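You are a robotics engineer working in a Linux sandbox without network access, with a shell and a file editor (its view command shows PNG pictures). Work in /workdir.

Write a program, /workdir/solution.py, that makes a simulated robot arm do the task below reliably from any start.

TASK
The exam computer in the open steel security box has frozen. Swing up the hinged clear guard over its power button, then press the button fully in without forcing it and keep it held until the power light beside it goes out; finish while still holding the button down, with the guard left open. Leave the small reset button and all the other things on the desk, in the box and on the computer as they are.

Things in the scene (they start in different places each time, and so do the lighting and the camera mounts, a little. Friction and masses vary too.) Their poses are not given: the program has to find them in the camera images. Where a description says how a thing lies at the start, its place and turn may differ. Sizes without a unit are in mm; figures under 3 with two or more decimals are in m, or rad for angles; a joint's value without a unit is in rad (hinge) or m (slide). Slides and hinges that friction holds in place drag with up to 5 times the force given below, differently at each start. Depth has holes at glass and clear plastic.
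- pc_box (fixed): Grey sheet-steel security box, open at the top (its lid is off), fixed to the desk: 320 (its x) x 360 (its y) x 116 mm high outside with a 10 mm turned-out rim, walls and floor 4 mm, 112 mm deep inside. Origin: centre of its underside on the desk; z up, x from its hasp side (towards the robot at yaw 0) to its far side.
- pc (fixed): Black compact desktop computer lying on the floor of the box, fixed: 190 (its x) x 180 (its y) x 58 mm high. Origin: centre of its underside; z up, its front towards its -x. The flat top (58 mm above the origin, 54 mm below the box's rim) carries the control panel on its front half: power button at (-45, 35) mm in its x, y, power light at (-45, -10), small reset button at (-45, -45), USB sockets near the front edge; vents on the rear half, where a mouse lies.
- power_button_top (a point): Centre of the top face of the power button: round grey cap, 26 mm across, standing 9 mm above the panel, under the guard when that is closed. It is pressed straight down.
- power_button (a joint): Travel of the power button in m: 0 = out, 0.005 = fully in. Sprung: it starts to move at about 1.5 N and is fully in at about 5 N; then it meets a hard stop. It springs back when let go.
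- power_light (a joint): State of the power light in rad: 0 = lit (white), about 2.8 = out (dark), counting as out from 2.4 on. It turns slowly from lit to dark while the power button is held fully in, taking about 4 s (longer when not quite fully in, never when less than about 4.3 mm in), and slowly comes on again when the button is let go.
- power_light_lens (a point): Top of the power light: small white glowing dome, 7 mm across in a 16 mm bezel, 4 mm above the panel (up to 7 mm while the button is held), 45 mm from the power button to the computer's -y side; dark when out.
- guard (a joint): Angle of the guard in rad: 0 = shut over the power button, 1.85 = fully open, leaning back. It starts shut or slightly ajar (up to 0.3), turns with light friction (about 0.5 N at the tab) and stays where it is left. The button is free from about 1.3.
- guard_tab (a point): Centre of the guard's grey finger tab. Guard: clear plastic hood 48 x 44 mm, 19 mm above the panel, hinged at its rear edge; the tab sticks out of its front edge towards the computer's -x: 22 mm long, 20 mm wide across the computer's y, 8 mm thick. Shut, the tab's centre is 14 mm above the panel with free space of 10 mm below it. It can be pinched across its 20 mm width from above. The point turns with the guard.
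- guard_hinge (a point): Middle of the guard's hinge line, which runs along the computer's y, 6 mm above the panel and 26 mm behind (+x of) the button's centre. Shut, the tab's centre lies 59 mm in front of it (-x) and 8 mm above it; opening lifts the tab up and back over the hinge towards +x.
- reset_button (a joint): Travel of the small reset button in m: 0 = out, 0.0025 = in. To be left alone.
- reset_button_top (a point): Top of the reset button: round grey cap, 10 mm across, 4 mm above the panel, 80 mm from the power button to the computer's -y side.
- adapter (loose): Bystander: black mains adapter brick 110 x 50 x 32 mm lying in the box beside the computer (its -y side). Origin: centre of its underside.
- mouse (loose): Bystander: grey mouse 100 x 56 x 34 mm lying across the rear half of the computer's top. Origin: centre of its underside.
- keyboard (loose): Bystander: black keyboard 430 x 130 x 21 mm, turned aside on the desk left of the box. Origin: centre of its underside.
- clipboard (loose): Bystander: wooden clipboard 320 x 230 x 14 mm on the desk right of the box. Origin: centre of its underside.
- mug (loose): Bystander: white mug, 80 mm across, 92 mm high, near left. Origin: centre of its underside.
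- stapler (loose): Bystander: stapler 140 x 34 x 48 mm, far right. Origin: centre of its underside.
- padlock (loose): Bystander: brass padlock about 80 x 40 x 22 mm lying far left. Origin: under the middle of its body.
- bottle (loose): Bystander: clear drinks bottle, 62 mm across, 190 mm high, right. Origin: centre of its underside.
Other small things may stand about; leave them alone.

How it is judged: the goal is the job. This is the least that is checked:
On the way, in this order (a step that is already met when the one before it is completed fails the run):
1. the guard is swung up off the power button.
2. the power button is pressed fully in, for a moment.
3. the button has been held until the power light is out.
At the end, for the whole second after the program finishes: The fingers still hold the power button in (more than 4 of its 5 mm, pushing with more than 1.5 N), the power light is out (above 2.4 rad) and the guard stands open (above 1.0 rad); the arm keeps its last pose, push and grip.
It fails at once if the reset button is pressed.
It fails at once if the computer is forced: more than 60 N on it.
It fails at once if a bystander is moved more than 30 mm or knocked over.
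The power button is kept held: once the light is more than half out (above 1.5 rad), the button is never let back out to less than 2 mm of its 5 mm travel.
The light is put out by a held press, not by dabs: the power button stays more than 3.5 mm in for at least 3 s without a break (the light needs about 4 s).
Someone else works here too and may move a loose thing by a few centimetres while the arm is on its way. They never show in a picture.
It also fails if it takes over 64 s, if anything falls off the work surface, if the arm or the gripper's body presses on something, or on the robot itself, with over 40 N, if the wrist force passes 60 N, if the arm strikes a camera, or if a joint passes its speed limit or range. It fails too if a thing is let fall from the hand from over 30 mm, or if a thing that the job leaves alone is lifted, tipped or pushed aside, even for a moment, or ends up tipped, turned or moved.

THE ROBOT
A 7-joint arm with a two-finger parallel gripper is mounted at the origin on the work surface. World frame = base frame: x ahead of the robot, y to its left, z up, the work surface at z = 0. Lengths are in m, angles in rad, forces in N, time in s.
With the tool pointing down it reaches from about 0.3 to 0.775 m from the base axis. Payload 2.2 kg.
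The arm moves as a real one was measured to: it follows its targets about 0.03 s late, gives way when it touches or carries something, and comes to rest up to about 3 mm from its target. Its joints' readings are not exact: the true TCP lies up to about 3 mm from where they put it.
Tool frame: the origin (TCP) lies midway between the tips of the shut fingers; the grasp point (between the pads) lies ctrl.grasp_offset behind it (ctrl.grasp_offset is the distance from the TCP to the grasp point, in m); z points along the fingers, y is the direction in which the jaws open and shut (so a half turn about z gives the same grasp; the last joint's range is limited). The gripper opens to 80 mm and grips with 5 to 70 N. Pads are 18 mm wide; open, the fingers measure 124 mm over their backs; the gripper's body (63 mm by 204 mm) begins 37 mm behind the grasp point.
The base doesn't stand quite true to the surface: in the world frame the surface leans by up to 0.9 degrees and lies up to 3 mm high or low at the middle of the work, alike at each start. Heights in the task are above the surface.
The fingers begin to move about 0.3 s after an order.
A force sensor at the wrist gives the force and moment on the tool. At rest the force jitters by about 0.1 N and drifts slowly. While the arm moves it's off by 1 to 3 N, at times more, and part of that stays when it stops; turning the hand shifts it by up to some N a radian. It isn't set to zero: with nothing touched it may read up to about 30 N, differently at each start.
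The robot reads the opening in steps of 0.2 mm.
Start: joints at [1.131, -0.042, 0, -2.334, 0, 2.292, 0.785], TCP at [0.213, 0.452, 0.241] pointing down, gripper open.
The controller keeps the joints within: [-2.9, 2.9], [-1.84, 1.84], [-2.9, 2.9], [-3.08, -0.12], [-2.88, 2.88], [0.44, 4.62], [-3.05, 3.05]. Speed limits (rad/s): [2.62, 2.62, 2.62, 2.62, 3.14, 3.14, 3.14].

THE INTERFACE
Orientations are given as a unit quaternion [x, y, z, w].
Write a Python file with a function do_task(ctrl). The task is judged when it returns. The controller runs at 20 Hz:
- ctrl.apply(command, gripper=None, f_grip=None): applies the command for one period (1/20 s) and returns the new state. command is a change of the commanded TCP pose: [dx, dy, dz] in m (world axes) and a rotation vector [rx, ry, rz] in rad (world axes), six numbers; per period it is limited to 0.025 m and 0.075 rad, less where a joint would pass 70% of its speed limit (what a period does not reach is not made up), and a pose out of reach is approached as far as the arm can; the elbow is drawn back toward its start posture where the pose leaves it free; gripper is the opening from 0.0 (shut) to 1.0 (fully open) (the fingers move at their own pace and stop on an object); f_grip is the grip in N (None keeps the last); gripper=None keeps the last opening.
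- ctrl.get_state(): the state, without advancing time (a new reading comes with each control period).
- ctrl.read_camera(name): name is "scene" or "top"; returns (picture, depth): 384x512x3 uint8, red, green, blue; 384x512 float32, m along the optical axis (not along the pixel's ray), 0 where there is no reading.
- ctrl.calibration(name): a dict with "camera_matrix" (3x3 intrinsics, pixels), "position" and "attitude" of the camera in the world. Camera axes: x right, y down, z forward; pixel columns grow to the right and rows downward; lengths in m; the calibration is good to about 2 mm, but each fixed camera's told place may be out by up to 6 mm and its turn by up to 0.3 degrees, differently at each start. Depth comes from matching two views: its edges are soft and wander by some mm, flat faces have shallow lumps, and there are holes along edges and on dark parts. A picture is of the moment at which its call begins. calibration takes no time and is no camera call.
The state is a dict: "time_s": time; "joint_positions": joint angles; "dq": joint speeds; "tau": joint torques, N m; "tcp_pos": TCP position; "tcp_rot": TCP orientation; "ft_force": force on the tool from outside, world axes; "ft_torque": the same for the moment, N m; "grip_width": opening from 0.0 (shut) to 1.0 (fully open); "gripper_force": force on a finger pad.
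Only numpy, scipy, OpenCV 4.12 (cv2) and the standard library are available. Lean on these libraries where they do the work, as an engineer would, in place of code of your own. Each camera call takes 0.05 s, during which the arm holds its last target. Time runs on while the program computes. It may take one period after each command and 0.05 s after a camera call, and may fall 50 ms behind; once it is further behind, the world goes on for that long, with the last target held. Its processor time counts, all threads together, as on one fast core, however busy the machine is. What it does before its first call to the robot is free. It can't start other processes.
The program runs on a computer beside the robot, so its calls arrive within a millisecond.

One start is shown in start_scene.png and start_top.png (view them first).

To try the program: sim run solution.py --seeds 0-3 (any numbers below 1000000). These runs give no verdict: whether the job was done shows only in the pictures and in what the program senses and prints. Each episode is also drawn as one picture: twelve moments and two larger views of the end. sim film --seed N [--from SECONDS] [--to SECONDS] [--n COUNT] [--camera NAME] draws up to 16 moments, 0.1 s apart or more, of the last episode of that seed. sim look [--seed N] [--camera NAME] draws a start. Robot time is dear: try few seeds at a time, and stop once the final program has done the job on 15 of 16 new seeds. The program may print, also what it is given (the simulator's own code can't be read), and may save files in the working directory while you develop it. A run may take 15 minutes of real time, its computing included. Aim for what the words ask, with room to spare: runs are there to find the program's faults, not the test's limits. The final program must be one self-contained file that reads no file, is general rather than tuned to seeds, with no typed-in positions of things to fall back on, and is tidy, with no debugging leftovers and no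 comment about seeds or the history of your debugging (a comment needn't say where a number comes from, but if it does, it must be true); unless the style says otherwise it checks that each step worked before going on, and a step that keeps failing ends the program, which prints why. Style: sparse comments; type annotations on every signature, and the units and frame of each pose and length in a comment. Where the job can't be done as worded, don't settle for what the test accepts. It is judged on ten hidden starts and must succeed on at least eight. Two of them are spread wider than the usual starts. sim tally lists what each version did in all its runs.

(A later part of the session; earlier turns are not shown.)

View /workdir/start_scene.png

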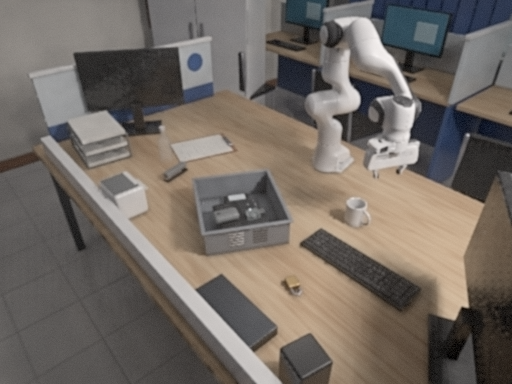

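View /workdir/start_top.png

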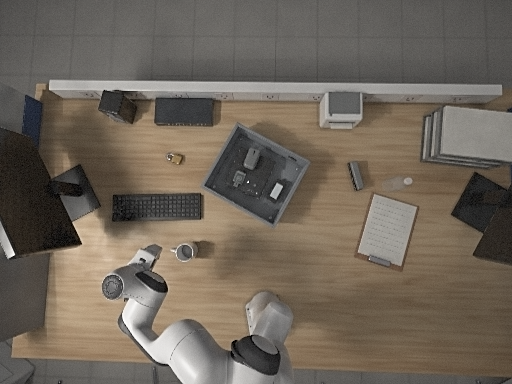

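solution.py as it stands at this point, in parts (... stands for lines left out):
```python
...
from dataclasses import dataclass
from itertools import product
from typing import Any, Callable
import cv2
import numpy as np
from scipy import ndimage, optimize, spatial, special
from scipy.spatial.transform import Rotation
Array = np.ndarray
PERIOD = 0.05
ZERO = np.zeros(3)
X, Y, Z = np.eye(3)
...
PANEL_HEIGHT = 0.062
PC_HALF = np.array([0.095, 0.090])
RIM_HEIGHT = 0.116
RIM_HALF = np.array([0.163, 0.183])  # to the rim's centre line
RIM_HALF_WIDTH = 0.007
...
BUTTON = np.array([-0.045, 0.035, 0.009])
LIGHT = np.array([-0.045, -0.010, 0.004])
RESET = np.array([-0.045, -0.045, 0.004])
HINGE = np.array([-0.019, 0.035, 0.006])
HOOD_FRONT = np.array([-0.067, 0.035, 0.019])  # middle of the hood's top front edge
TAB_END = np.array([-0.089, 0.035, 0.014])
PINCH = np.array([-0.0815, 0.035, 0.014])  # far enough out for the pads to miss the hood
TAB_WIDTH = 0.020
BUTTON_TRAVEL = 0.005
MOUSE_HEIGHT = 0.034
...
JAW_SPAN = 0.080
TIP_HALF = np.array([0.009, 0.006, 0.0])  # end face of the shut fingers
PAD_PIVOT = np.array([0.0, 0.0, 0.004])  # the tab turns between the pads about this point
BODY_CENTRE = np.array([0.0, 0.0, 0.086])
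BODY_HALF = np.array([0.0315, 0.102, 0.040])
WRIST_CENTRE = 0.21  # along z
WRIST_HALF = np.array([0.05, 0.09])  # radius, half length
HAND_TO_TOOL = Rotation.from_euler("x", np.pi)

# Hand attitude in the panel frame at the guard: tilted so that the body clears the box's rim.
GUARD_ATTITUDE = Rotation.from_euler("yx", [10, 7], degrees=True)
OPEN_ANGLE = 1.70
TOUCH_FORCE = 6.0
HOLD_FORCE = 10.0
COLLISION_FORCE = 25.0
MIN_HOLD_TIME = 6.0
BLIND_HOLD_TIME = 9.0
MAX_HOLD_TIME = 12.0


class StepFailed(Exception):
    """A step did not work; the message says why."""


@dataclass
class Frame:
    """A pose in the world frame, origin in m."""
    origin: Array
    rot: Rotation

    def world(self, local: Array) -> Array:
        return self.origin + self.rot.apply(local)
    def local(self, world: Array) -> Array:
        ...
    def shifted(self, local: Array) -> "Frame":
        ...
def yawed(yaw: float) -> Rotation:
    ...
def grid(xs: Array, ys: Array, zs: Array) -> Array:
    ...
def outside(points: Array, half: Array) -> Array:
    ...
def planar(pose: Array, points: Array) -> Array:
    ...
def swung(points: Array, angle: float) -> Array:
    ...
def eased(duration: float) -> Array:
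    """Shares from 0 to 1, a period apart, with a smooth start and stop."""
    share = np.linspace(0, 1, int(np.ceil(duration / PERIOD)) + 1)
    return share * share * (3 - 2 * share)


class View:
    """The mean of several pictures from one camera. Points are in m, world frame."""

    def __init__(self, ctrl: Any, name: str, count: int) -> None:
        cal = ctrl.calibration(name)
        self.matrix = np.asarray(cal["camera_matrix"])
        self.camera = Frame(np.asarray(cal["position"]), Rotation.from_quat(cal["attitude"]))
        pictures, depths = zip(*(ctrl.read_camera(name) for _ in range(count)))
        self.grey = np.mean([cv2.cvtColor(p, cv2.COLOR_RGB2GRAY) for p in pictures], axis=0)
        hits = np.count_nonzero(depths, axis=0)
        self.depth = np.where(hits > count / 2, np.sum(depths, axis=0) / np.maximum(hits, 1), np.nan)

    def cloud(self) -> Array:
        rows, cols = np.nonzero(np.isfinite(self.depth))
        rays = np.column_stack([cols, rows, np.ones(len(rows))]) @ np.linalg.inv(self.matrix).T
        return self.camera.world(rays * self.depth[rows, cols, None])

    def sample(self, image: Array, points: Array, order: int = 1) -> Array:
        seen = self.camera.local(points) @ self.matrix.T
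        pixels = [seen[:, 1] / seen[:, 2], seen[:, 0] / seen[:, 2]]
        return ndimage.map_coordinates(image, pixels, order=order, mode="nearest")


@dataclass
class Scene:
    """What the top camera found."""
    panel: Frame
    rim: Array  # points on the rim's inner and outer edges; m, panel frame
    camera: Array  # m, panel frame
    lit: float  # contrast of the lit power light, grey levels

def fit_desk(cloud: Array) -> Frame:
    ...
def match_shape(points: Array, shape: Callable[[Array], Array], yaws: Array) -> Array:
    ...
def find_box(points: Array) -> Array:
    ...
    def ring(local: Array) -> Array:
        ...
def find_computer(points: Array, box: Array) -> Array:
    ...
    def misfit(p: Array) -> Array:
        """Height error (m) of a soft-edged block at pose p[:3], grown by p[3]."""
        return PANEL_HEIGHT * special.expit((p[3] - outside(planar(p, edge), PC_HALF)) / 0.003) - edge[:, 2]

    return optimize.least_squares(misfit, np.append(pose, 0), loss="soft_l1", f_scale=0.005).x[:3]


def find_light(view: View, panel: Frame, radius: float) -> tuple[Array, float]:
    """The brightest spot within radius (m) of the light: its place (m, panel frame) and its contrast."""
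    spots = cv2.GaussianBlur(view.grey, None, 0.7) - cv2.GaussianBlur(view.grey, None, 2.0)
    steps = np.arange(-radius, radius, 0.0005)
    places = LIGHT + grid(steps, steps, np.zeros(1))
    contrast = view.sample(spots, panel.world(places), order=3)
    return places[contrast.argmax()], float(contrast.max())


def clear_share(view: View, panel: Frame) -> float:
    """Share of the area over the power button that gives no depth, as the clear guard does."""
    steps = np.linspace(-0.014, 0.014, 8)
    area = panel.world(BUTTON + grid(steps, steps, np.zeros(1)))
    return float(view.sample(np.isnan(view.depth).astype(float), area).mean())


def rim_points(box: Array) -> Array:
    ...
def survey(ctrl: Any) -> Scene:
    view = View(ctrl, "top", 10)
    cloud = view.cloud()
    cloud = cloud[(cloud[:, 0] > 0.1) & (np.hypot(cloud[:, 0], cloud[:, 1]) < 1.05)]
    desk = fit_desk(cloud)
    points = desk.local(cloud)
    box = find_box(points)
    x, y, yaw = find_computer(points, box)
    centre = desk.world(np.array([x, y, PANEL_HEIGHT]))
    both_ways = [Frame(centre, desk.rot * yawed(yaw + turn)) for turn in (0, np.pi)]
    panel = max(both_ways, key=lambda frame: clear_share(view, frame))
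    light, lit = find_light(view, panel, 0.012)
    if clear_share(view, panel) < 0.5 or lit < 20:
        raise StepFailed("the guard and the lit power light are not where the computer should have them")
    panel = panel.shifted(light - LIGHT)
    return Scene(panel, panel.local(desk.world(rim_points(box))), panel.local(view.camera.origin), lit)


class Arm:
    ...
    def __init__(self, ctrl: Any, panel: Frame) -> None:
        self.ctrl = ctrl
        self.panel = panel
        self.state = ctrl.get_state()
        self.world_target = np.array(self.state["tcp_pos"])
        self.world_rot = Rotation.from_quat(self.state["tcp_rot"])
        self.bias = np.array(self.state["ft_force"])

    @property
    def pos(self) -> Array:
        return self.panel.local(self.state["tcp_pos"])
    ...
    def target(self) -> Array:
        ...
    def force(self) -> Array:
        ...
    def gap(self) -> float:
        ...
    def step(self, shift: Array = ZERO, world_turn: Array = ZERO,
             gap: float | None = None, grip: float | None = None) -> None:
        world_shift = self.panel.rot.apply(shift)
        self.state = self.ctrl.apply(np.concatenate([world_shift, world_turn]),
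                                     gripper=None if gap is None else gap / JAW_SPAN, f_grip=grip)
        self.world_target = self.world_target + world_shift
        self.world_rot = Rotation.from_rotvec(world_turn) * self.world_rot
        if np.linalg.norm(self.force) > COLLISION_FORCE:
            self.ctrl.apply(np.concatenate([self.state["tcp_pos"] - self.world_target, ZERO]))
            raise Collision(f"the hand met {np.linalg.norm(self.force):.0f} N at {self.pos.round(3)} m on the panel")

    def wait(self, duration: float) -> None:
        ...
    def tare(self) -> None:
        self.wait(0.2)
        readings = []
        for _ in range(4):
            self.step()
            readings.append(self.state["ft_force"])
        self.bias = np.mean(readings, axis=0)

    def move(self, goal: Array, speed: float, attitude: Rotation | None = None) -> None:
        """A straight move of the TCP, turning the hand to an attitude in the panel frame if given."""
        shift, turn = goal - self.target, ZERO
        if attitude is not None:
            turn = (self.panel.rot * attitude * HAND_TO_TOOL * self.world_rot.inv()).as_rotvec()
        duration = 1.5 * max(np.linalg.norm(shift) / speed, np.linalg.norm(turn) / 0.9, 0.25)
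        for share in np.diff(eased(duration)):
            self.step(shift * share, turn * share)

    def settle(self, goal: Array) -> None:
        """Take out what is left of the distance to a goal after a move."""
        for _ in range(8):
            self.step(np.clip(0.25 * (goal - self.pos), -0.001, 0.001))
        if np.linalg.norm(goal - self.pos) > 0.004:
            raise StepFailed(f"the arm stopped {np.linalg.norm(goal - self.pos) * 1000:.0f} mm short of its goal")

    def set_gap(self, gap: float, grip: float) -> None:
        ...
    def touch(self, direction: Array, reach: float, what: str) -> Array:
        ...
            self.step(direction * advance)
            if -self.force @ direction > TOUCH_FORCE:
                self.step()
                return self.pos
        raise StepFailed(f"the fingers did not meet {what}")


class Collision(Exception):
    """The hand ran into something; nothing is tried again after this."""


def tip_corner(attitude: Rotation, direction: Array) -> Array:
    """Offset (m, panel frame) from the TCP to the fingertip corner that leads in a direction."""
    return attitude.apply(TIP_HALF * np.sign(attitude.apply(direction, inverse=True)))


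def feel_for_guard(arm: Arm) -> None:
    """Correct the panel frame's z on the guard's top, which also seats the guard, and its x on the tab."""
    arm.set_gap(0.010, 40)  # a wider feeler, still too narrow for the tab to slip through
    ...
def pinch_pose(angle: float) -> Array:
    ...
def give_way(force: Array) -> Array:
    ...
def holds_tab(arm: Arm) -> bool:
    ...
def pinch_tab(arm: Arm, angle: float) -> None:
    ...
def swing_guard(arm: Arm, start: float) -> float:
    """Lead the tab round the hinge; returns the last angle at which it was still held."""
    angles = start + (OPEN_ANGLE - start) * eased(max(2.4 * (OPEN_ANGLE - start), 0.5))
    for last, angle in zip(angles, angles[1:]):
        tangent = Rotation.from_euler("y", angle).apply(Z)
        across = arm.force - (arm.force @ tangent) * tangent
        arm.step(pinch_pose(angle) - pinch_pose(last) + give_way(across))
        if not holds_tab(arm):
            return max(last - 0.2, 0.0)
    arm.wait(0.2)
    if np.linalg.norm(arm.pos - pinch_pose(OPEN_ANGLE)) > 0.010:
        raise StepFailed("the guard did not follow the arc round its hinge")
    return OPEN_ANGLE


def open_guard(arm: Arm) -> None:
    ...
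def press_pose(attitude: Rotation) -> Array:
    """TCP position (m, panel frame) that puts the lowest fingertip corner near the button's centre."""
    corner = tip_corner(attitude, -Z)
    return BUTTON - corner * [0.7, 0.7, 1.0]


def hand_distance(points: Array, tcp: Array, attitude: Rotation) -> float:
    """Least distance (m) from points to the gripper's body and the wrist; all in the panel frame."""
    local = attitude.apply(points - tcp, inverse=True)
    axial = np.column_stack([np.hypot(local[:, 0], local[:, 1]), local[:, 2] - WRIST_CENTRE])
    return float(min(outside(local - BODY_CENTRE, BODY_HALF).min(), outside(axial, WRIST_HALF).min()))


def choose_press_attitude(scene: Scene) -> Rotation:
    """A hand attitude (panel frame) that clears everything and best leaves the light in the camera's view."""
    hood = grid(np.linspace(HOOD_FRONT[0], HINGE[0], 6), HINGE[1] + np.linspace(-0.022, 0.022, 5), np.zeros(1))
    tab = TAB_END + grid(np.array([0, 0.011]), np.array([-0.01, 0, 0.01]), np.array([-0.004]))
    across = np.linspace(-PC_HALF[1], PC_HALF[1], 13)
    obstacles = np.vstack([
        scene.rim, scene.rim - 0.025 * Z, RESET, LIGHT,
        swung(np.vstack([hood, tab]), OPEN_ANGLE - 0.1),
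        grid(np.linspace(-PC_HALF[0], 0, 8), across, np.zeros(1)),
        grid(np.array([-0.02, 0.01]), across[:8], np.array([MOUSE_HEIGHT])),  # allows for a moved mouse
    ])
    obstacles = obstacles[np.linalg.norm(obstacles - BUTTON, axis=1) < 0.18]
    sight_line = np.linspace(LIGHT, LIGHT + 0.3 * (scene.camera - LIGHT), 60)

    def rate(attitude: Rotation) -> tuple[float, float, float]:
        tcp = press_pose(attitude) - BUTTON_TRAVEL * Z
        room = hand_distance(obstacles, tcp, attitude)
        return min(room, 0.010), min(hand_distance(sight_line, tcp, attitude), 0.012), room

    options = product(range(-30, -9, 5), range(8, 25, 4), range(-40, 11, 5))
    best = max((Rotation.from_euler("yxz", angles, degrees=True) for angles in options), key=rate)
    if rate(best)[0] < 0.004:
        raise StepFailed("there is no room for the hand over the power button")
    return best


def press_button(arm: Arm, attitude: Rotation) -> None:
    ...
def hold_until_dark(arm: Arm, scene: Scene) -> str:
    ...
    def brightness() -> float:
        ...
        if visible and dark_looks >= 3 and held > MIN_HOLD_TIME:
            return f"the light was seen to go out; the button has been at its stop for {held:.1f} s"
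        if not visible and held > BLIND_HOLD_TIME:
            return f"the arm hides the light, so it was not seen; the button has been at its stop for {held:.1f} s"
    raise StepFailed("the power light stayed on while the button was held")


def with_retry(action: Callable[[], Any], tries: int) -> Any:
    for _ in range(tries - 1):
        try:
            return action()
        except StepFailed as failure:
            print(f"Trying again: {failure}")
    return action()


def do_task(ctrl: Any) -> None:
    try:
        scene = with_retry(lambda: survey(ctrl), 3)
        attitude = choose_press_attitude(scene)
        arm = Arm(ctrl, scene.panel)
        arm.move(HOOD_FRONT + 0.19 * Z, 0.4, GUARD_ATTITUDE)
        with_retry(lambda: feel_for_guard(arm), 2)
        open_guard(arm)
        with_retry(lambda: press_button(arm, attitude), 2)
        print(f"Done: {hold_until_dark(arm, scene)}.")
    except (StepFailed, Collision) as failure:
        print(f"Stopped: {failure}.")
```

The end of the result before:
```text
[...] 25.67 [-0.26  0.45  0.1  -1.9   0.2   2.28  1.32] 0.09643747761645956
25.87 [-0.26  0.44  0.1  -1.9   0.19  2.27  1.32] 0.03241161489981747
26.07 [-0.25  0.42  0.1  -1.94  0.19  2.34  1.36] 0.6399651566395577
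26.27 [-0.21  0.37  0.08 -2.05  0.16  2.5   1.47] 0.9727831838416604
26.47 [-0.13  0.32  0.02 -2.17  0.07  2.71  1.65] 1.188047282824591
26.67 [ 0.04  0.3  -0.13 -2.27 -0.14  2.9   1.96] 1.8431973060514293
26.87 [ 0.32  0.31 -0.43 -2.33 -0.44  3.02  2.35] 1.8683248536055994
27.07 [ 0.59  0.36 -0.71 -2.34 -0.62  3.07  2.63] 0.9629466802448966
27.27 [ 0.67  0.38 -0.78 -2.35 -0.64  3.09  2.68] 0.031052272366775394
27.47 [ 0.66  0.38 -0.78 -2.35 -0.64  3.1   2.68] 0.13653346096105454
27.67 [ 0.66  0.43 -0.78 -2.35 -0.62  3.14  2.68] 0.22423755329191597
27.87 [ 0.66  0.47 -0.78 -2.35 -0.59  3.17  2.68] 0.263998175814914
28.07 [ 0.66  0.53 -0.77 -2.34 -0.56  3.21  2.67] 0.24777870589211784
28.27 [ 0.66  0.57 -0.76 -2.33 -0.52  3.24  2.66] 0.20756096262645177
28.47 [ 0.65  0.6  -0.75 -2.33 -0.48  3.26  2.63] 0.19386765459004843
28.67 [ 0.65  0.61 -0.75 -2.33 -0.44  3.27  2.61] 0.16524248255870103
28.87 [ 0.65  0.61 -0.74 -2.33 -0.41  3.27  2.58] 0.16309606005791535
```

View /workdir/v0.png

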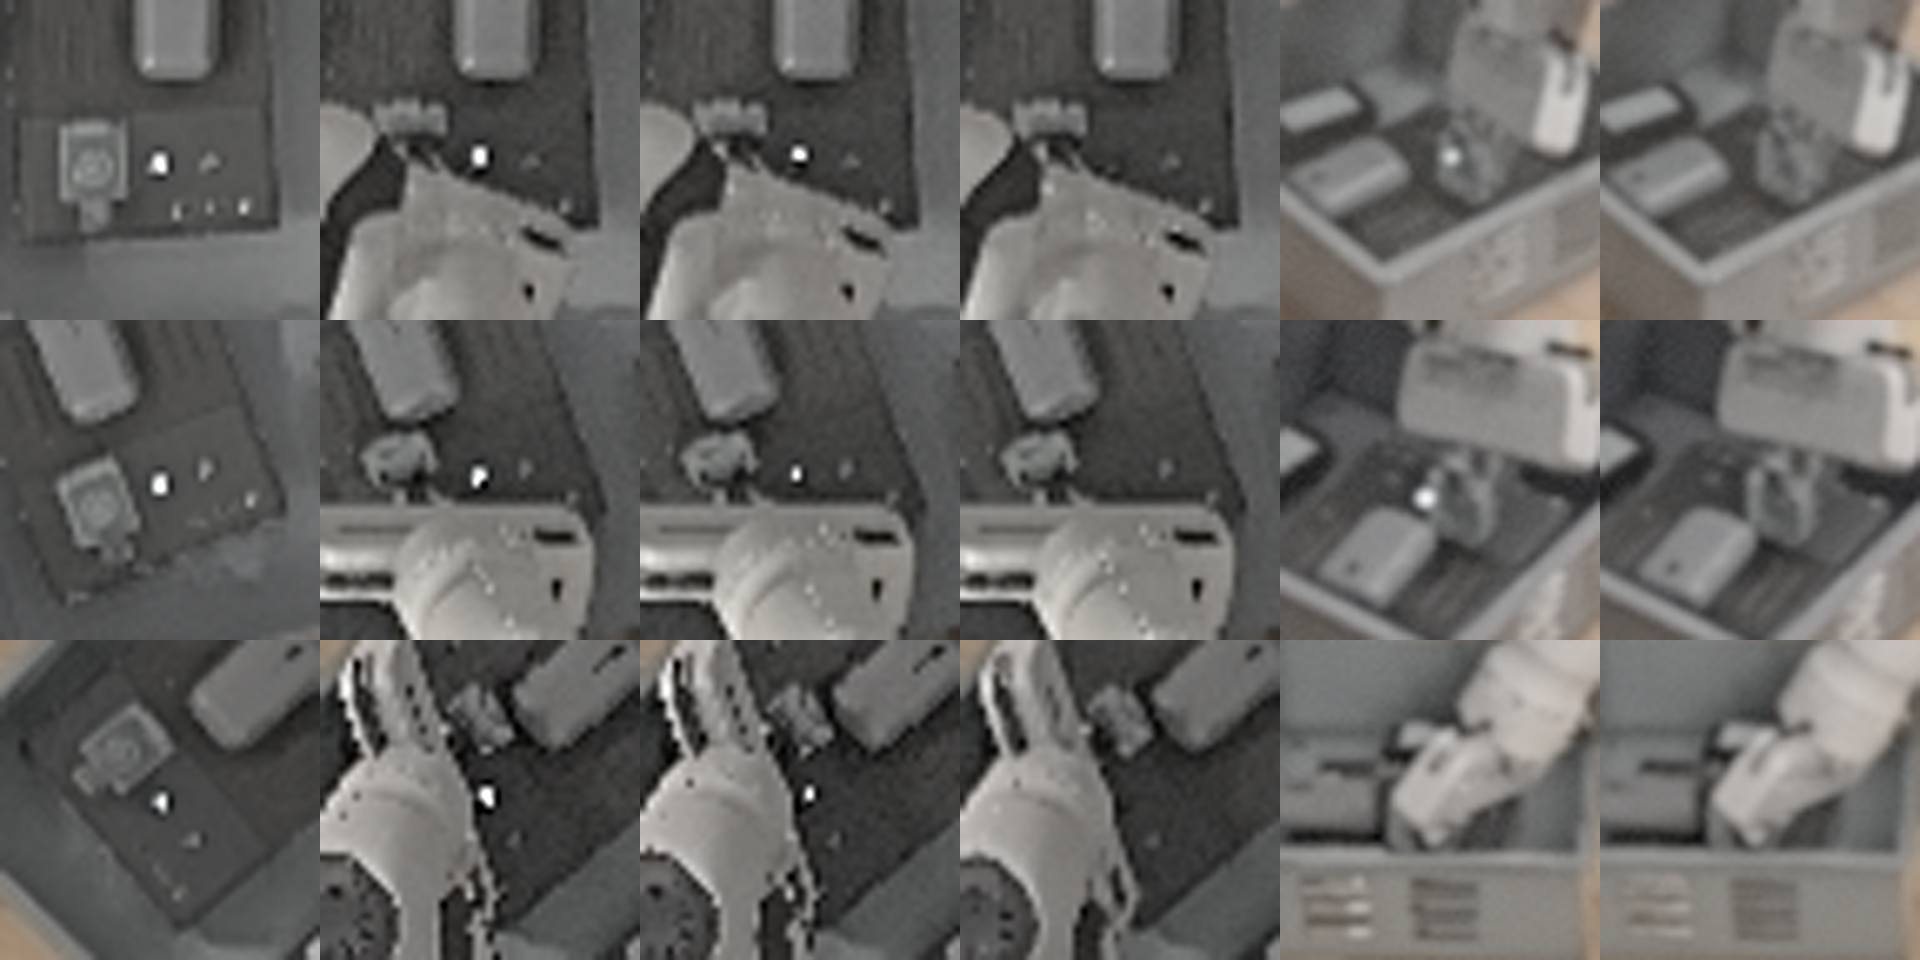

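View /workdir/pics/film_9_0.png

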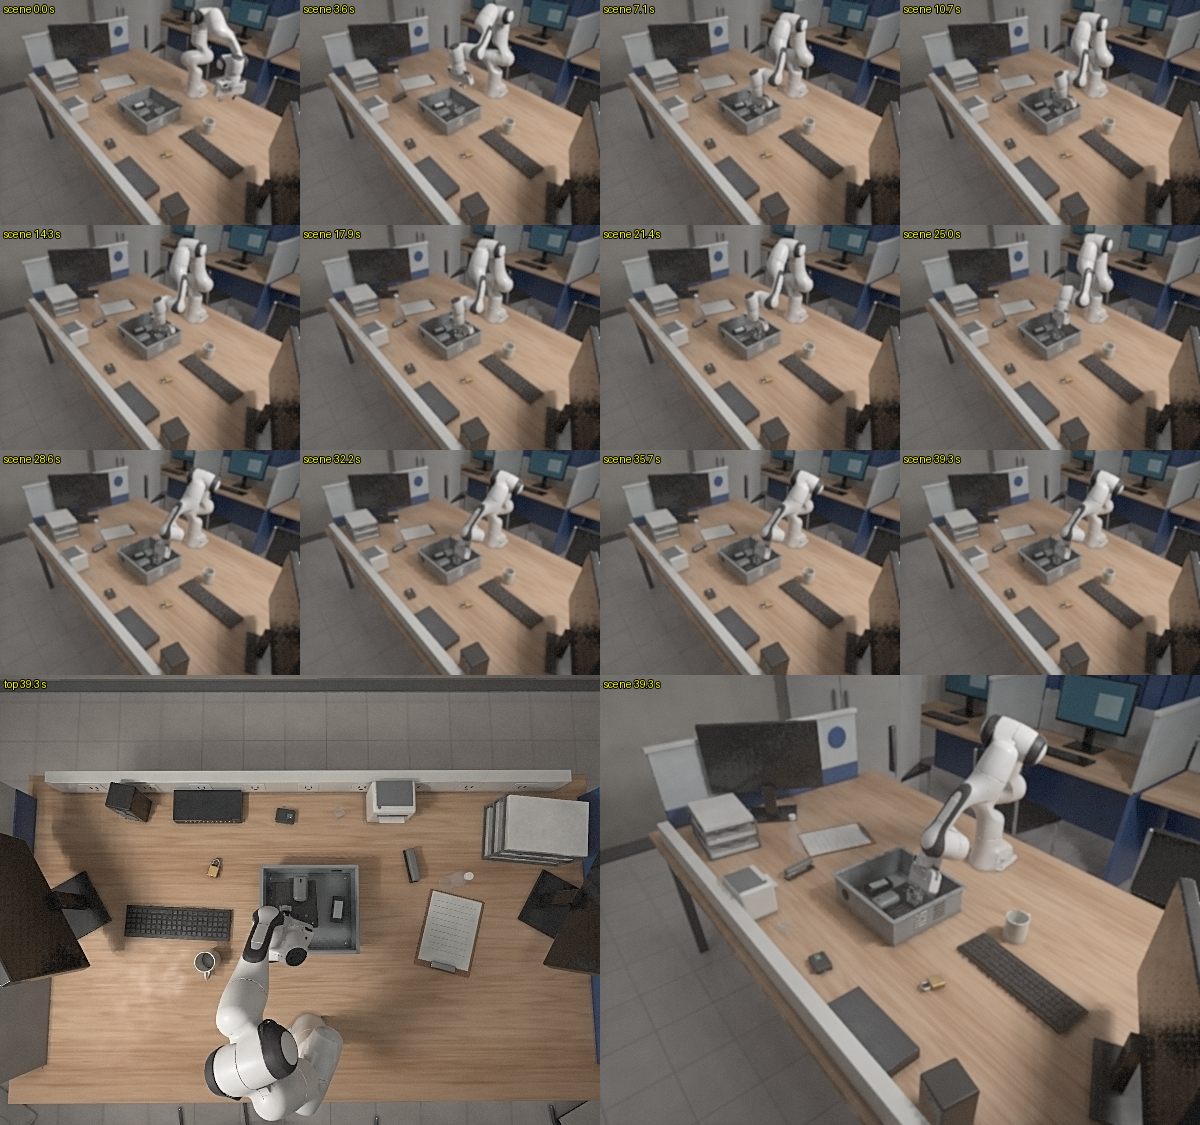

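```bash
cd /workdir; python3 - <<'E'
s=open('solution.py').read()
def rep(a,b):
    global s
    assert s.count(a)==1,a
    s=s.replace(a,b)
rep('''OPEN_ANGLE = 1.70
''','''OPEN_ANGLE = 1.80
MAX_WRIST = 2.85  # joint 6; near pi the wrist is straight and the arm swings about to turn the hand
''')
rep('''MIN_HOLD_TIME = 6.0
BLIND_HOLD_TIME = 9.0
MAX_HOLD_TIME = 12.0
''','''DARK_HOLD_TIME = 5.5  # the lens looks dark well before the light is fully out
MAX_FADE_TIME = 8.0
''')
rep('''class Collision(Exception):
    """The hand ran into something; nothing is tried again after this."""


''','')
rep('''@dataclass
class Frame:''','''class Collision(Exception):
    """The hand ran into something; nothing is tried again after this."""


@dataclass
class Frame:''')
rep('''        self.world_rot = Rotation.from_quat(self.state["tcp_rot"])
''','')
rep('''        self.world_rot = Rotation.from_rotvec(world_turn) * self.world_rot
''','')
rep('''            self.ctrl.apply(np.concatenate([self.state["tcp_pos"] - self.world_target, ZERO]))
            raise Collision(f"the hand met {np.linalg.norm(self.force):.0f} N at {self.pos.round(3)} m on the panel")
''','''            self.ctrl.apply(np.concatenate([self.state["tcp_pos"] - self.world_target, ZERO]))
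            raise Collision(f"the hand ran into something at {self.pos.round(3)} m in the panel frame")
''')
a=s.index('    def move(self'); b=s.index('    def settle')
s=s[:a]+'''    def move(self, goal: Array, speed: float, world_turn: Array = ZERO) -> None:
        shift = goal - self.target
        duration = 1.5 * max(np.linalg.norm(shift) / speed, np.linalg.norm(world_turn) / 0.7, 0.25)
        for share in np.diff(eased(duration)):
            self.step(shift * share, world_turn * share)

    def move_and_turn(self, goal: Array, speed: float, attitude: Rotation) -> None:
        """Bring the hand to a position and an attitude (panel frame), making up what the controller drops."""
        def turn_left() -> Array:
            tool = Rotation.from_quat(self.state["tcp_rot"])
            return (self.panel.rot * attitude * HAND_TO_TOOL * tool.inv()).as_rotvec()

        for _ in range(3):
            self.move(goal, speed, turn_left())
            self.wait(0.2)
            if np.linalg.norm(goal - self.pos) > 0.003:
                self.world_target = np.array(self.state["tcp_pos"])
            elif np.linalg.norm(turn_left()) < 0.02:
                return
        raise StepFailed("the arm cannot bring the hand into place over the computer")

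'''+s[b:]
a=s.index('def find_light'); b=s.index('def clear_share')
s=s[:a]+'''def spots_near_light(view: View, panel: Frame, reach: float) -> tuple[Array, Array]:
    """Places (m, panel frame) within reach (m) of the light, and how much brighter than its surround each is."""
    spots = cv2.GaussianBlur(view.grey, None, 0.7) - cv2.GaussianBlur(view.grey, None, 2.0)
    steps = np.arange(-reach, reach, 0.0005)
    places = LIGHT + grid(steps, steps, np.zeros(1))
    return places, view.sample(spots, panel.world(places), order=3)


'''+s[b:]
rep('''    light, lit = find_light(view, panel, 0.012)
    if clear_share(view, panel) < 0.5 or lit < 20:''','''    places, contrast = spots_near_light(view, panel, 0.012)
    if clear_share(view, panel) < 0.5 or contrast.max() < LIT_CONTRAST:''')
rep('''panel.shifted(light - LIGHT)''','''panel.shifted(places[contrast.argmax()] - LIGHT)''')
rep('''panel.local(view.camera.origin), lit)''','''panel.local(view.camera.origin))''')
rep('''    lit: float  # contrast of the lit power light, grey levels
''','')
rep('''MAX_FADE_TIME = 8.0
''','''MAX_FADE_TIME = 8.0
LIT_CONTRAST = 20.0  # grey levels
''')
a=s.index('def choose_press_attitude'); b=s.index('def with_retry')
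s=s[:a]+'''def press_obstacles(scene: Scene) -> Array:
    """Points (m, panel frame) that the hand must stay clear of while it presses."""
    hood = grid(np.linspace(HOOD_FRONT[0], HINGE[0], 6), HINGE[1] + np.linspace(-0.022, 0.022, 5), np.zeros(1))
    tab = TAB_END + grid(np.array([0, 0.011]), np.array([-0.01, 0, 0.01]), np.array([-0.004]))
    across = np.linspace(-PC_HALF[1], PC_HALF[1], 13)
    points = np.vstack([
        scene.rim, scene.rim - 0.025 * Z, RESET, LIGHT,
        swung(np.vstack([hood, tab]), OPEN_ANGLE - 0.1),
        grid(np.linspace(-PC_HALF[0], 0, 8), across, np.zeros(1)),
        grid(np.array([-0.02, 0.01]), across[:8], np.array([MOUSE_HEIGHT])),  # allows for a moved mouse
    ])
    return points[np.linalg.norm(points - BUTTON, axis=1) < 0.18]


def choose_press_attitude(scene: Scene, wrist_at_tab: float) -> Rotation:
    """A hand attitude (panel frame) with room around it, a bent wrist and, if it can, the light in view."""
    obstacles = press_obstacles(scene)
    sight_line = np.linspace(LIGHT, LIGHT + 0.3 * (scene.camera - LIGHT), 60)
    to_base = (scene.panel.local(ZERO) - BUTTON) * [1, 1, 0]
    to_base /= np.linalg.norm(to_base)

    def rate(attitude: Rotation) -> tuple[float, ...]:
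        tcp = press_pose(attitude) - BUTTON_TRAVEL * Z
        room = hand_distance(obstacles, tcp, attitude)
        sight = hand_distance(sight_line, tcp, attitude)
        # Leaning the hand towards the base straightens joint 6 by about 1.5 times the lean.
        wrist = wrist_at_tab + 1.5 * (attitude.apply(Z) - GUARD_ATTITUDE.apply(Z)) @ to_base
        return min(room, 0.007), -max(wrist, MAX_WRIST), min(room, 0.010), min(sight, 0.005), room

    options = product(range(-25, 1, 5), range(6, 22, 3), range(-40, 11, 5))
    best = max((Rotation.from_euler("yxz", angles, degrees=True) for angles in options), key=rate)
    if rate(best)[0] < 0.003:
        raise StepFailed("there is no room for the hand over the power button")
    return best


def press_button(arm: Arm, attitude: Rotation) -> None:
    """Push the button to its stop, checking that it is where it should be and that it gave way."""
    contact = press_pose(attitude)
    arm.step(gap=0.0, grip=60)
    arm.move_and_turn(np.append(contact[:2], arm.target[2]), 0.1, attitude)
    arm.set_gap(0.0, 60)
    arm.move(contact + 0.008 * Z, 0.08)
    arm.settle(contact + 0.008 * Z)
    arm.tare()
    first_touch = None
    for _ in range(90):
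        steer = 0.1 * (contact - arm.pos)[:2] if first_touch is None else np.zeros(2)
        arm.step(np.append(steer, -0.006 * PERIOD))
        if arm.force[2] < 1.2:
            first_touch = None
        elif first_touch is None:
            first_touch = arm.pos[2]
        if arm.force[2] > HOLD_FORCE - 1:
            gave = first_touch - arm.pos[2] > 0.6 * BUTTON_TRAVEL
            if gave and abs(arm.pos[2] - contact[2] + BUTTON_TRAVEL) < 0.005:
                return
            break
    arm.move(contact + 0.090 * Z, 0.08)
    raise StepFailed("the fingers did not feel the power button go in to its stop")


def hold(arm: Arm, duration: float, depth: float) -> None:
    """Keep the push steady for a time (s) with the TCP at a depth (z in m, panel frame)."""
    for _ in range(round(duration / PERIOD)):
        arm.step(np.clip(0.00005 * (arm.force[2] - HOLD_FORCE), -0.0002, 0.0001) * Z)
        if abs(arm.pos[2] - depth) > 0.002:
            raise StepFailed("the fingers slipped on the power button")


def hold_until_out(arm: Arm, scene: Scene) -> str:
    """Hold the button until the light is out; returns how that was established."""
    def look(camera: str) -> Array:
        reach = 0.003 if camera == "top" else 0.030  # the panel was placed with the top camera
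        return spots_near_light(View(arm.ctrl, camera, 1), scene.panel, reach)[1]

    begin, depth = arm.state["time_s"], arm.pos[2]
    first = {camera: look(camera) for camera in ("top", "scene")}
    while arm.state["time_s"] - begin < MAX_FADE_TIME:
        hold(arm, 0.5, depth)
        for camera, lit in first.items():
            now = look(camera)
            spot = np.argmax(lit - now)
            if lit[spot] - now[spot] > LIT_CONTRAST and now[spot] < 0.25 * lit[spot]:
                hold(arm, DARK_HOLD_TIME, depth)
                return f"the {camera} camera saw the power light go dark"
    if first["top"].max() > 2 * LIT_CONTRAST:
        raise StepFailed("the power light stayed on while the button was held")
    return f"neither camera could see the power light; the button has been at its stop for {MAX_FADE_TIME:.0f} s"


'''+s[b:]
rep('''        attitude = choose_press_attitude(scene)
''','')
rep('''        arm.move(HOOD_FRONT + 0.19 * Z, 0.4, GUARD_ATTITUDE)
''','''        arm.move_and_turn(HOOD_FRONT + 0.19 * Z, 0.4, GUARD_ATTITUDE)
''')
rep('''        open_guard(arm)
''','''        attitude = choose_press_attitude(scene, arm.state["joint_positions"][5])
        open_guard(arm)
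''')
rep('hold_until_dark(arm, scene)}','hold_until_out(arm, scene)}')
open('solution.py','w').write(s)
m=open('mk.sh').read()
m=m.replace(",'lit',round(r.lit))",")").replace("_wrap('find_light',lambda a,r:b.append(r[1]))","_wrap('spots_near_light',lambda a,r:b.append(r[1].max()))").replace("(np.array(b[1:])/b[0]).round(2).tolist()","np.round(b).astype(int).tolist()")
m=m.replace("print('att',r.as_euler('yxz',degrees=True).round())","print('att',r.as_euler('yxz',degrees=True).round(),'q6',a[1].round(2),'room %.1f'%(1e3*hand_distance(press_obstacles(a[0]),press_pose(r)-BUTTON_TRAVEL*Z,r)))").replace(" View(L,'scene',2);","")
open('mk.sh','w').write(m)
E
cat > kin.py <<'E'
from solution import *
import pickle
np.set_printoptions(precision=2,suppress=True,linewidth=200)
DH=[(0,.333,0),(0,0,-np.pi/2),(0,.316,np.pi/2),(.0825,0,np.pi/2),(-.0825,.384,-np.pi/2),(0,0,np.pi/2),(.088,0,np.pi/2)]
def fk(q):
    T=np.eye(4);ax=[]
    for (a,d,al),t in zip(DH,q):
        c,s,C,S=np.cos(t),np.sin(t),np.cos(al),np.sin(al)
        T=T@np.array([[c,-s,0,a],[s*C,c*C,-S,-S*d],[s*S,c*S,C,C*d],[0,0,0,1]]);ax.append((T[:3,2],T[:3,3]))
    p=T[:3,3]+T[:3,2]*.2192
    return p,Rotation.from_matrix(T[:3,:3])*yawed(-np.pi/4),np.array([np.r_[np.cross(z,p-o),z] for z,o in ax]).T
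q0=np.array([1.131,-.042,0,-2.334,0,2.292,.785])
def go(q,p,R,n):
    p0,R0,_=fk(q);rv=(R*R0.inv()).as_rotvec();vm=0
    for s in eased(n)[1:]:
        qa=q
        for _ in range(2):
            pp,RR,J=fk(q);q=q+np.linalg.pinv(J)@np.r_[p0+s*(p-p0)-pp,(Rotation.from_rotvec(rv*s)*R0*RR.inv()).as_rotvec()]
        N=np.eye(7)-np.linalg.pinv(J)@J; q=q+N@np.array([0,0,-.1*q[2],0,0,0,0])
        vm=max(vm,np.abs(q-qa).max()/.05)
    return q,vm
print(fk(q0)[0])
rng=np.random.default_rng(0)
for x,y,yaw in product((.42,.5,.68),(-.2,.2),(-65,-30,0,30,60)):
    box=np.array([x,y,np.radians(yaw)]); P=Frame(yawed(box[2]).apply([rng.uniform(.005,.025),rng.uniform(.04,.06),.062])+[x,y,0],yawed(box[2]+rng.uniform(-.13,.13)))
    sc=Scene(P,P.local(rim_points(box)),P.local(np.array([.43,.07,1.33])))
    G=P.rot*GUARD_ATTITUDE*HAND_TO_TOOL
    q,v0=go(q0,P.world(HOOD_FRONT+.19*Z),G,3);q,_=go(q,P.world(TAB_END-.017*X),G,2);w=q[5]
    att=choose_press_attitude(sc,w);A=P.rot*att*HAND_TO_TOOL
    q,_=go(q,P.world(pinch_pose(1.8)+.03*Z),G,3)
    q,v=go(q,P.world(BUTTON+.085*Z),A,1.5*(A*G.inv()).magnitude()/.7);q,v2=go(q,P.world(BUTTON),A,1.5)
    t=press_pose(att)-.005*Z
    print(x,y,yaw,'q6 %.2f'%w,att.as_euler('yxz',degrees=True).round(),'room %.0f sight %.0f'%(1e3*hand_distance(press_obstacles(sc),t,att),1e3*hand_distance(np.linspace(LIGHT,LIGHT+.3*(sc.camera-LIGHT),60),t,att)),q,np.array([v0,v,v2]))
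E
python3 kin.py
```

```text
[0.21 0.45 0.24]
0.42 -0.2 -65 q6 2.70 [-20.  15. -35.] room 7 sight -4 [-0.22  0.33 -0.07 -2.39 -1.14  2.77  3.49] [0.7  1.79 0.29]
0.42 -0.2 -30 q6 2.62 [-15.  15. -20.] room 7 sight -17 [-0.07  0.27  0.02 -2.51  1.87  3.12 -0.34] [0.66 0.85 1.28]
0.42 -0.2 0 q6 2.59 [-15.  21. -15.] room 7 sight -11 [-0.26  0.16  0.   -2.66  1.44  2.78 -0.56] [0.68 1.1  0.47]
0.42 -0.2 30 q6 2.61 [-15.  21. -15.] room 7 sight -7 [-0.4   0.12 -0.01 -2.7   1.06  2.63 -0.69] [0.7  0.87 0.32]
0.42 -0.2 60 q6 2.66 [-25.  18. -25.] room 15 sight 13 [-0.63  0.2  -0.01 -2.57  0.81  2.41 -1.16] [0.78 0.74 0.25]
0.42 0.2 -65 q6 2.79 [-20.  18. -25.] room 11 sight 6 [ 0.65  0.46 -0.06 -2.16 -0.81  2.52  3.69] [0.72 1.55 0.19]
0.42 0.2 -30 q6 2.74 [-20.  15. -35.] room 7 sight 13 [ 0.69  0.38 -0.06 -2.3  -0.91  2.63  3.55] [0.51 1.63 0.21]
0.42 0.2 0 q6 2.65 [-20.  15. -35.] room 7 sight 11 [ 0.61  0.29 -0.05 -2.47 -1.57  2.95  3.5 ] [0.23 2.11 0.55]
0.42 0.2 30 q6 2.59 [-15.  18. -15.] room 7 sight -11 [ 0.7   0.21  0.02 -2.58  1.62  2.94 -0.44] [0.24 1.19 0.65]
0.42 0.2 60 q6 2.59 [-15.  21. -15.] room 7 sight -13 [ 0.56  0.15  0.   -2.66  1.24  2.7  -0.6 ] [0.25 0.98 0.38]
0.5 -0.2 -65 q6 2.60 [-20.  15. -35.] room 7 sight -1 [-0.11  0.48 -0.11 -2.16 -0.89  2.73  3.27] [0.66 1.44 0.22]
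0.5 -0.2 -30 q6 2.53 [-15.  15. -20.] room 7 sight -27 [-0.27  0.39  0.1  -2.49  0.25  3.25  1.3 ] [0.63 0.91 0.25]
0.5 -0.2 0 q6 2.50 [-15.  21. -15.] room 7 sight -13 [-0.29  0.28  0.04 -2.47  1.2   2.74 -0.4 ] [0.63 1.02 0.31]
0.5 -0.2 30 q6 2.53 [-15.  21. -15.] room 7 sight -8 [-0.41  0.26  0.02 -2.48  0.9   2.56 -0.59] [0.66 0.86 0.23]
0.5 -0.2 60 q6 2.56 [-25.  18. -25.] room 11 sight 10 [-0.55  0.29  0.01 -2.43  0.87  2.43 -1.03] [0.73 0.78 0.22]
0.5 0.2 -65 q6 2.68 [-25.  21. -25.] room 14 sight 10 [ 0.6   0.58 -0.08 -1.96 -0.86  2.44  3.65] [0.67 1.41 0.2 ]
0.5 0.2 -30 q6 2.60 [-20.  15. -35.] room 7 sight 11 [ 0.66  0.48 -0.12 -2.16 -0.88  2.74  3.26] [0.39 1.43 0.22]
0.5 0.2 0 q6 2.57 [-15.  15. -20.] room 7 sight -5 [ 0.77  0.43 -0.25 -2.4  -0.47  3.18  2.31] [0.26 1.27 0.24]
0.5 0.2 30 q6 2.52 [-15.  18. -15.] room 7 sight -12 [ 0.53  0.33  0.08 -2.42  1.39  2.98 -0.17] [0.27 1.05 0.51]
0.5 0.2 60 q6 2.51 [-15.  21. -15.] room 7 sight -17 [ 0.43  0.28  0.03 -2.47  1.14  2.71 -0.43] [0.28 0.99 0.29]
0.68 -0.2 -65 q6 2.29 [-25.  21. -20.] room 10 sight -4 [ 0.01  0.85 -0.21 -1.59 -0.68  2.73  2.95] [0.95 1.03 0.25]
0.68 -0.2 -30 q6 2.24 [-15.  15. -20.] room 7 sight -39 [-0.14  0.7  -0.01 -1.87  0.2   2.93  1.31] [0.84 1.05 0.17]
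0.68 -0.2 0 q6 2.26 [-15.  18. -15.] room 7 sight -28 [-0.24  0.6   0.09 -1.98  0.73  2.81  0.28] [0.73 0.92 0.18]
0.68 -0.2 30 q6 2.27 [-25.  18. -15.] room 12 sight -5 [-0.37  0.57  0.05 -1.98  0.9   2.51 -0.6 ] [0.71 0.8  0.18]
0.68 -0.2 60 q6 2.31 [-25.  21. -20.] room 11 sight 2 [-0.46  0.63  0.03 -1.85  0.69  2.22 -0.76] [0.76 0.66 0.16]
0.68 0.2 -65 q6 2.27 [-25.  21. -25.] room 14 sight 9 [ 0.5   1.   -0.1  -1.24 -0.64  2.33  3.19] [0.79 0.97 0.21]
0.68 0.2 -30 q6 2.24 [-25.  18. -35.] room 11 sight 12 [ 0.55  0.85 -0.16 -1.55 -0.66  2.62  2.93] [0.71 1.   0.22]
0.68 0.2 0 q6 2.24 [-15.  15. -20.] room 7 sight -13 [ 0.44  0.7  -0.02 -1.86  0.17  2.93  1.36] [0.59 1.05 0.17]
0.68 0.2 30 q6 2.24 [-15.  18. -15.] room 7 sight -30 [ 0.32  0.62  0.08 -1.95  0.71  2.77  0.25] [0.5  0.91 0.18]
0.68 0.2 60 q6 2.23 [-25.  15.  -5.] room 11 sight -15 [ 0.21  0.61  0.06 -1.91  0.83  2.52 -0.6 ] [0.5  0.81 0.17]
```

```bash
cd /workdir; python3 - <<'E'
s=open('solution.py').read()
def rep(a,b):
    global s
    assert s.count(a)==1,a
    s=s.replace(a,b)
rep('corner * [0.7, 0.7, 1.0]','corner * [0.35, 0.7, 1.0]')
rep("puts the lowest fingertip corner near the button's centre","sets the lowest fingertip corner on the button's cap")
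rep('OPEN_ANGLE - 0.1)','OPEN_ANGLE)')
rep('HAND_TO_TOOL = Rotation.from_euler("x", np.pi)\n','')
rep('''        self.bias = np.array(self.state["ft_force"])
''','''        self.bias = np.array(self.state["ft_force"])
        # Of the two equal ways to hold the hand, take the one that keeps the last joint in its range.
        base = panel.local(ZERO) - BUTTON
        self.hand_to_tool = Rotation.from_euler("y" if np.arctan2(-base[1], -base[0]) > 0.5 else "x", np.pi)
''')
rep('attitude * HAND_TO_TOOL *','attitude * self.hand_to_tool *')
rep('return min(room, 0.007), -max','return min(room, 0.006), -max')
rep('product(range(-25, 1, 5), range(6, 22, 3), range(-40, 11, 5))','product(range(-24, 1, 3), range(6, 22, 3), range(-40, 11, 5))')
open('solution.py','w').write(s)
k=open('kin.py').read()
k=k.replace("    G=P.rot","    b=P.local(ZERO)-BUTTON; HAND_TO_TOOL=Rotation.from_euler('y' if np.arctan2(-b[1],-b[0])>.5 else 'x',np.pi)\n    G=P.rot").replace("(.42,.5,.68),(-.2,.2),(-65,-30,0,30,60)","(.44,.52,.66),(-.16,.16),(-65,-45,-25,0,35)")
open('kin.py','w').write(k)
E
python3 kin.py
```

```text
[0.21 0.45 0.24]
0.44 -0.16 -65 q6 2.71 [-18.  12. -40.] room 8 sight 3 [-0.11  0.36 -0.06 -2.34 -0.85  2.7   0.24] [1.21 1.51 0.21]
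0.44 -0.16 -45 q6 2.64 [-12.   9.  -0.] room 6 sight -32 [-0.19  0.28  0.09 -2.63  0.24  3.16 -2.02] [1.41 1.04 0.27]
0.44 -0.16 -25 q6 2.61 [ -9.  12. -20.] room 6 sight -29 [-0.21  0.25  0.18 -2.63  0.76  3.13  0.77] [0.61 0.79 0.51]
0.44 -0.16 0 q6 2.60 [ -9.  15. -10.] room 6 sight -24 [-0.12  0.19  0.04 -2.63  1.12  2.91 -0.06] [0.6  0.87 0.5 ]
0.44 -0.16 35 q6 2.60 [-12.  21. -20.] room 12 sight -4 [-0.38  0.17  0.   -2.62  0.81  2.56 -0.62] [0.65 0.76 0.26]
0.44 0.16 -65 q6 2.78 [-15.  18. -30.] room 13 sight 6 [ 0.55  0.44 -0.07 -2.21 -0.8   2.63  0.52] [0.92 1.56 0.19]
0.44 0.16 -45 q6 2.76 [-15.  15. -35.] room 10 sight 10 [ 0.57  0.4  -0.07 -2.27 -0.77  2.67  0.4 ] [1.02 1.53 0.2 ]
0.44 0.16 -25 q6 2.69 [-18.  12. -40.] room 7 sight 15 [ 0.6   0.34 -0.06 -2.39 -0.95  2.76  0.19] [1.25 1.55 0.25]
0.44 0.16 0 q6 2.62 [-12.   9. -30.] room 7 sight 1 [ 0.6   0.27 -0.16 -2.6  -0.63  3.12  2.27] [0.28 1.2  0.38]
0.44 0.16 35 q6 2.58 [ -9.  15. -10.] room 6 sight -17 [ 0.54  0.2   0.04 -2.62  1.05  2.87 -0.1 ] [0.27 0.89 0.43]
0.52 -0.16 -65 q6 2.60 [-18.  15. -40.] room 10 sight 5 [-0.04  0.51 -0.1  -2.1  -0.76  2.67  0.16] [1.29 1.34 0.2 ]
0.52 -0.16 -45 q6 2.55 [-15.  12. -40.] room 8 sight -5 [-0.03  0.44 -0.14 -2.26 -0.7   2.89 -0.27] [1.44 1.28 0.21]
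0.52 -0.16 -25 q6 2.51 [ -9.  15. -10.] room 6 sight -36 [-0.17  0.37  0.1  -2.38  0.79  2.94  0.46] [0.58 0.93 0.26]
0.52 -0.16 0 q6 2.51 [ -9.  15. -10.] room 6 sight -28 [-0.18  0.3   0.06 -2.45  0.86  2.84  0.09] [0.58 0.8  0.27]
0.52 -0.16 35 q6 2.51 [-12.  21. -15.] room 10 sight -9 [-0.34  0.29  0.02 -2.43  0.77  2.53 -0.49] [0.61 0.81 0.22]
0.52 0.16 -65 q6 2.66 [-18.  21. -30.] room 16 sight 8 [ 0.51  0.56 -0.1  -2.01 -0.82  2.59  0.46] [1.   1.41 0.22]
0.52 0.16 -45 q6 2.61 [-18.  15. -35.] room 9 sight 12 [ 0.56  0.53 -0.11 -2.07 -0.74  2.67  0.14] [1.17 1.34 0.21]
0.52 0.16 -25 q6 2.60 [-12.  12. -35.] room 7 sight 5 [ 0.57  0.49 -0.11 -2.16 -0.53  2.8  -0.21] [1.23 1.24 0.19]
0.52 0.16 0 q6 2.54 [-12.   9. -30.] room 6 sight -0 [ 0.54  0.39 -0.11 -2.39 -0.37  3.02  2.14] [0.31 1.09 0.22]
0.52 0.16 35 q6 2.50 [ -9.  15. -10.] room 6 sight -24 [ 0.41  0.32  0.07 -2.43  0.84  2.86  0.15] [0.31 0.81 0.27]
0.66 -0.16 -65 q6 2.36 [-15.  18. -35.] room 10 sight 1 [ 0.01  0.79 -0.13 -1.64 -0.48  2.62 -0.14] [1.33 1.01 0.18]
0.66 -0.16 -45 q6 2.32 [-15.  12. -35.] room 9 sight -5 [ 0.    0.7  -0.12 -1.82 -0.31  2.77 -0.78] [1.56 0.91 0.16]
0.66 -0.16 -25 q6 2.32 [ -9.  12. -20.] room 6 sight -48 [-0.07  0.63 -0.01 -1.93  0.17  2.82  1.39] [0.69 0.93 0.17]
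0.66 -0.16 0 q6 2.30 [-12.  15.  -5.] room 8 sight -31 [-0.21  0.55  0.06 -2.02  0.6   2.67  0.11] [0.64 0.93 0.18]
0.66 -0.16 35 q6 2.32 [-18.  21. -20.] room 12 sight -6 [-0.29  0.51  0.04 -2.08  0.84  2.53 -0.39] [0.59 0.74 0.18]
0.66 0.16 -65 q6 2.35 [-18.  21. -30.] room 16 sight 8 [ 0.46  0.87 -0.12 -1.49 -0.57  2.51  0.06] [1.09 1.04 0.2 ]
0.66 0.16 -45 q6 2.33 [-21.  21. -30.] room 18 sight 8 [ 0.5   0.8  -0.18 -1.64 -0.64  2.69 -0.1 ] [1.23 1.05 0.23]
0.66 0.16 -25 q6 2.32 [-18.  15. -40.] room 10 sight 11 [ 0.51  0.73 -0.15 -1.76 -0.49  2.73 -0.42] [1.39 0.99 0.18]
0.66 0.16 0 q6 2.30 [-12.   9.  -0.] room 6 sight -30 [ 0.36  0.64  0.01 -1.92  0.21  2.8   0.93] [0.5  1.25 0.17]
0.66 0.16 35 q6 2.27 [-12.  21. -15.] room 10 sight -32 [ 0.24  0.58  0.06 -1.97  0.74  2.6   0.06] [0.47 0.71 0.17]
```

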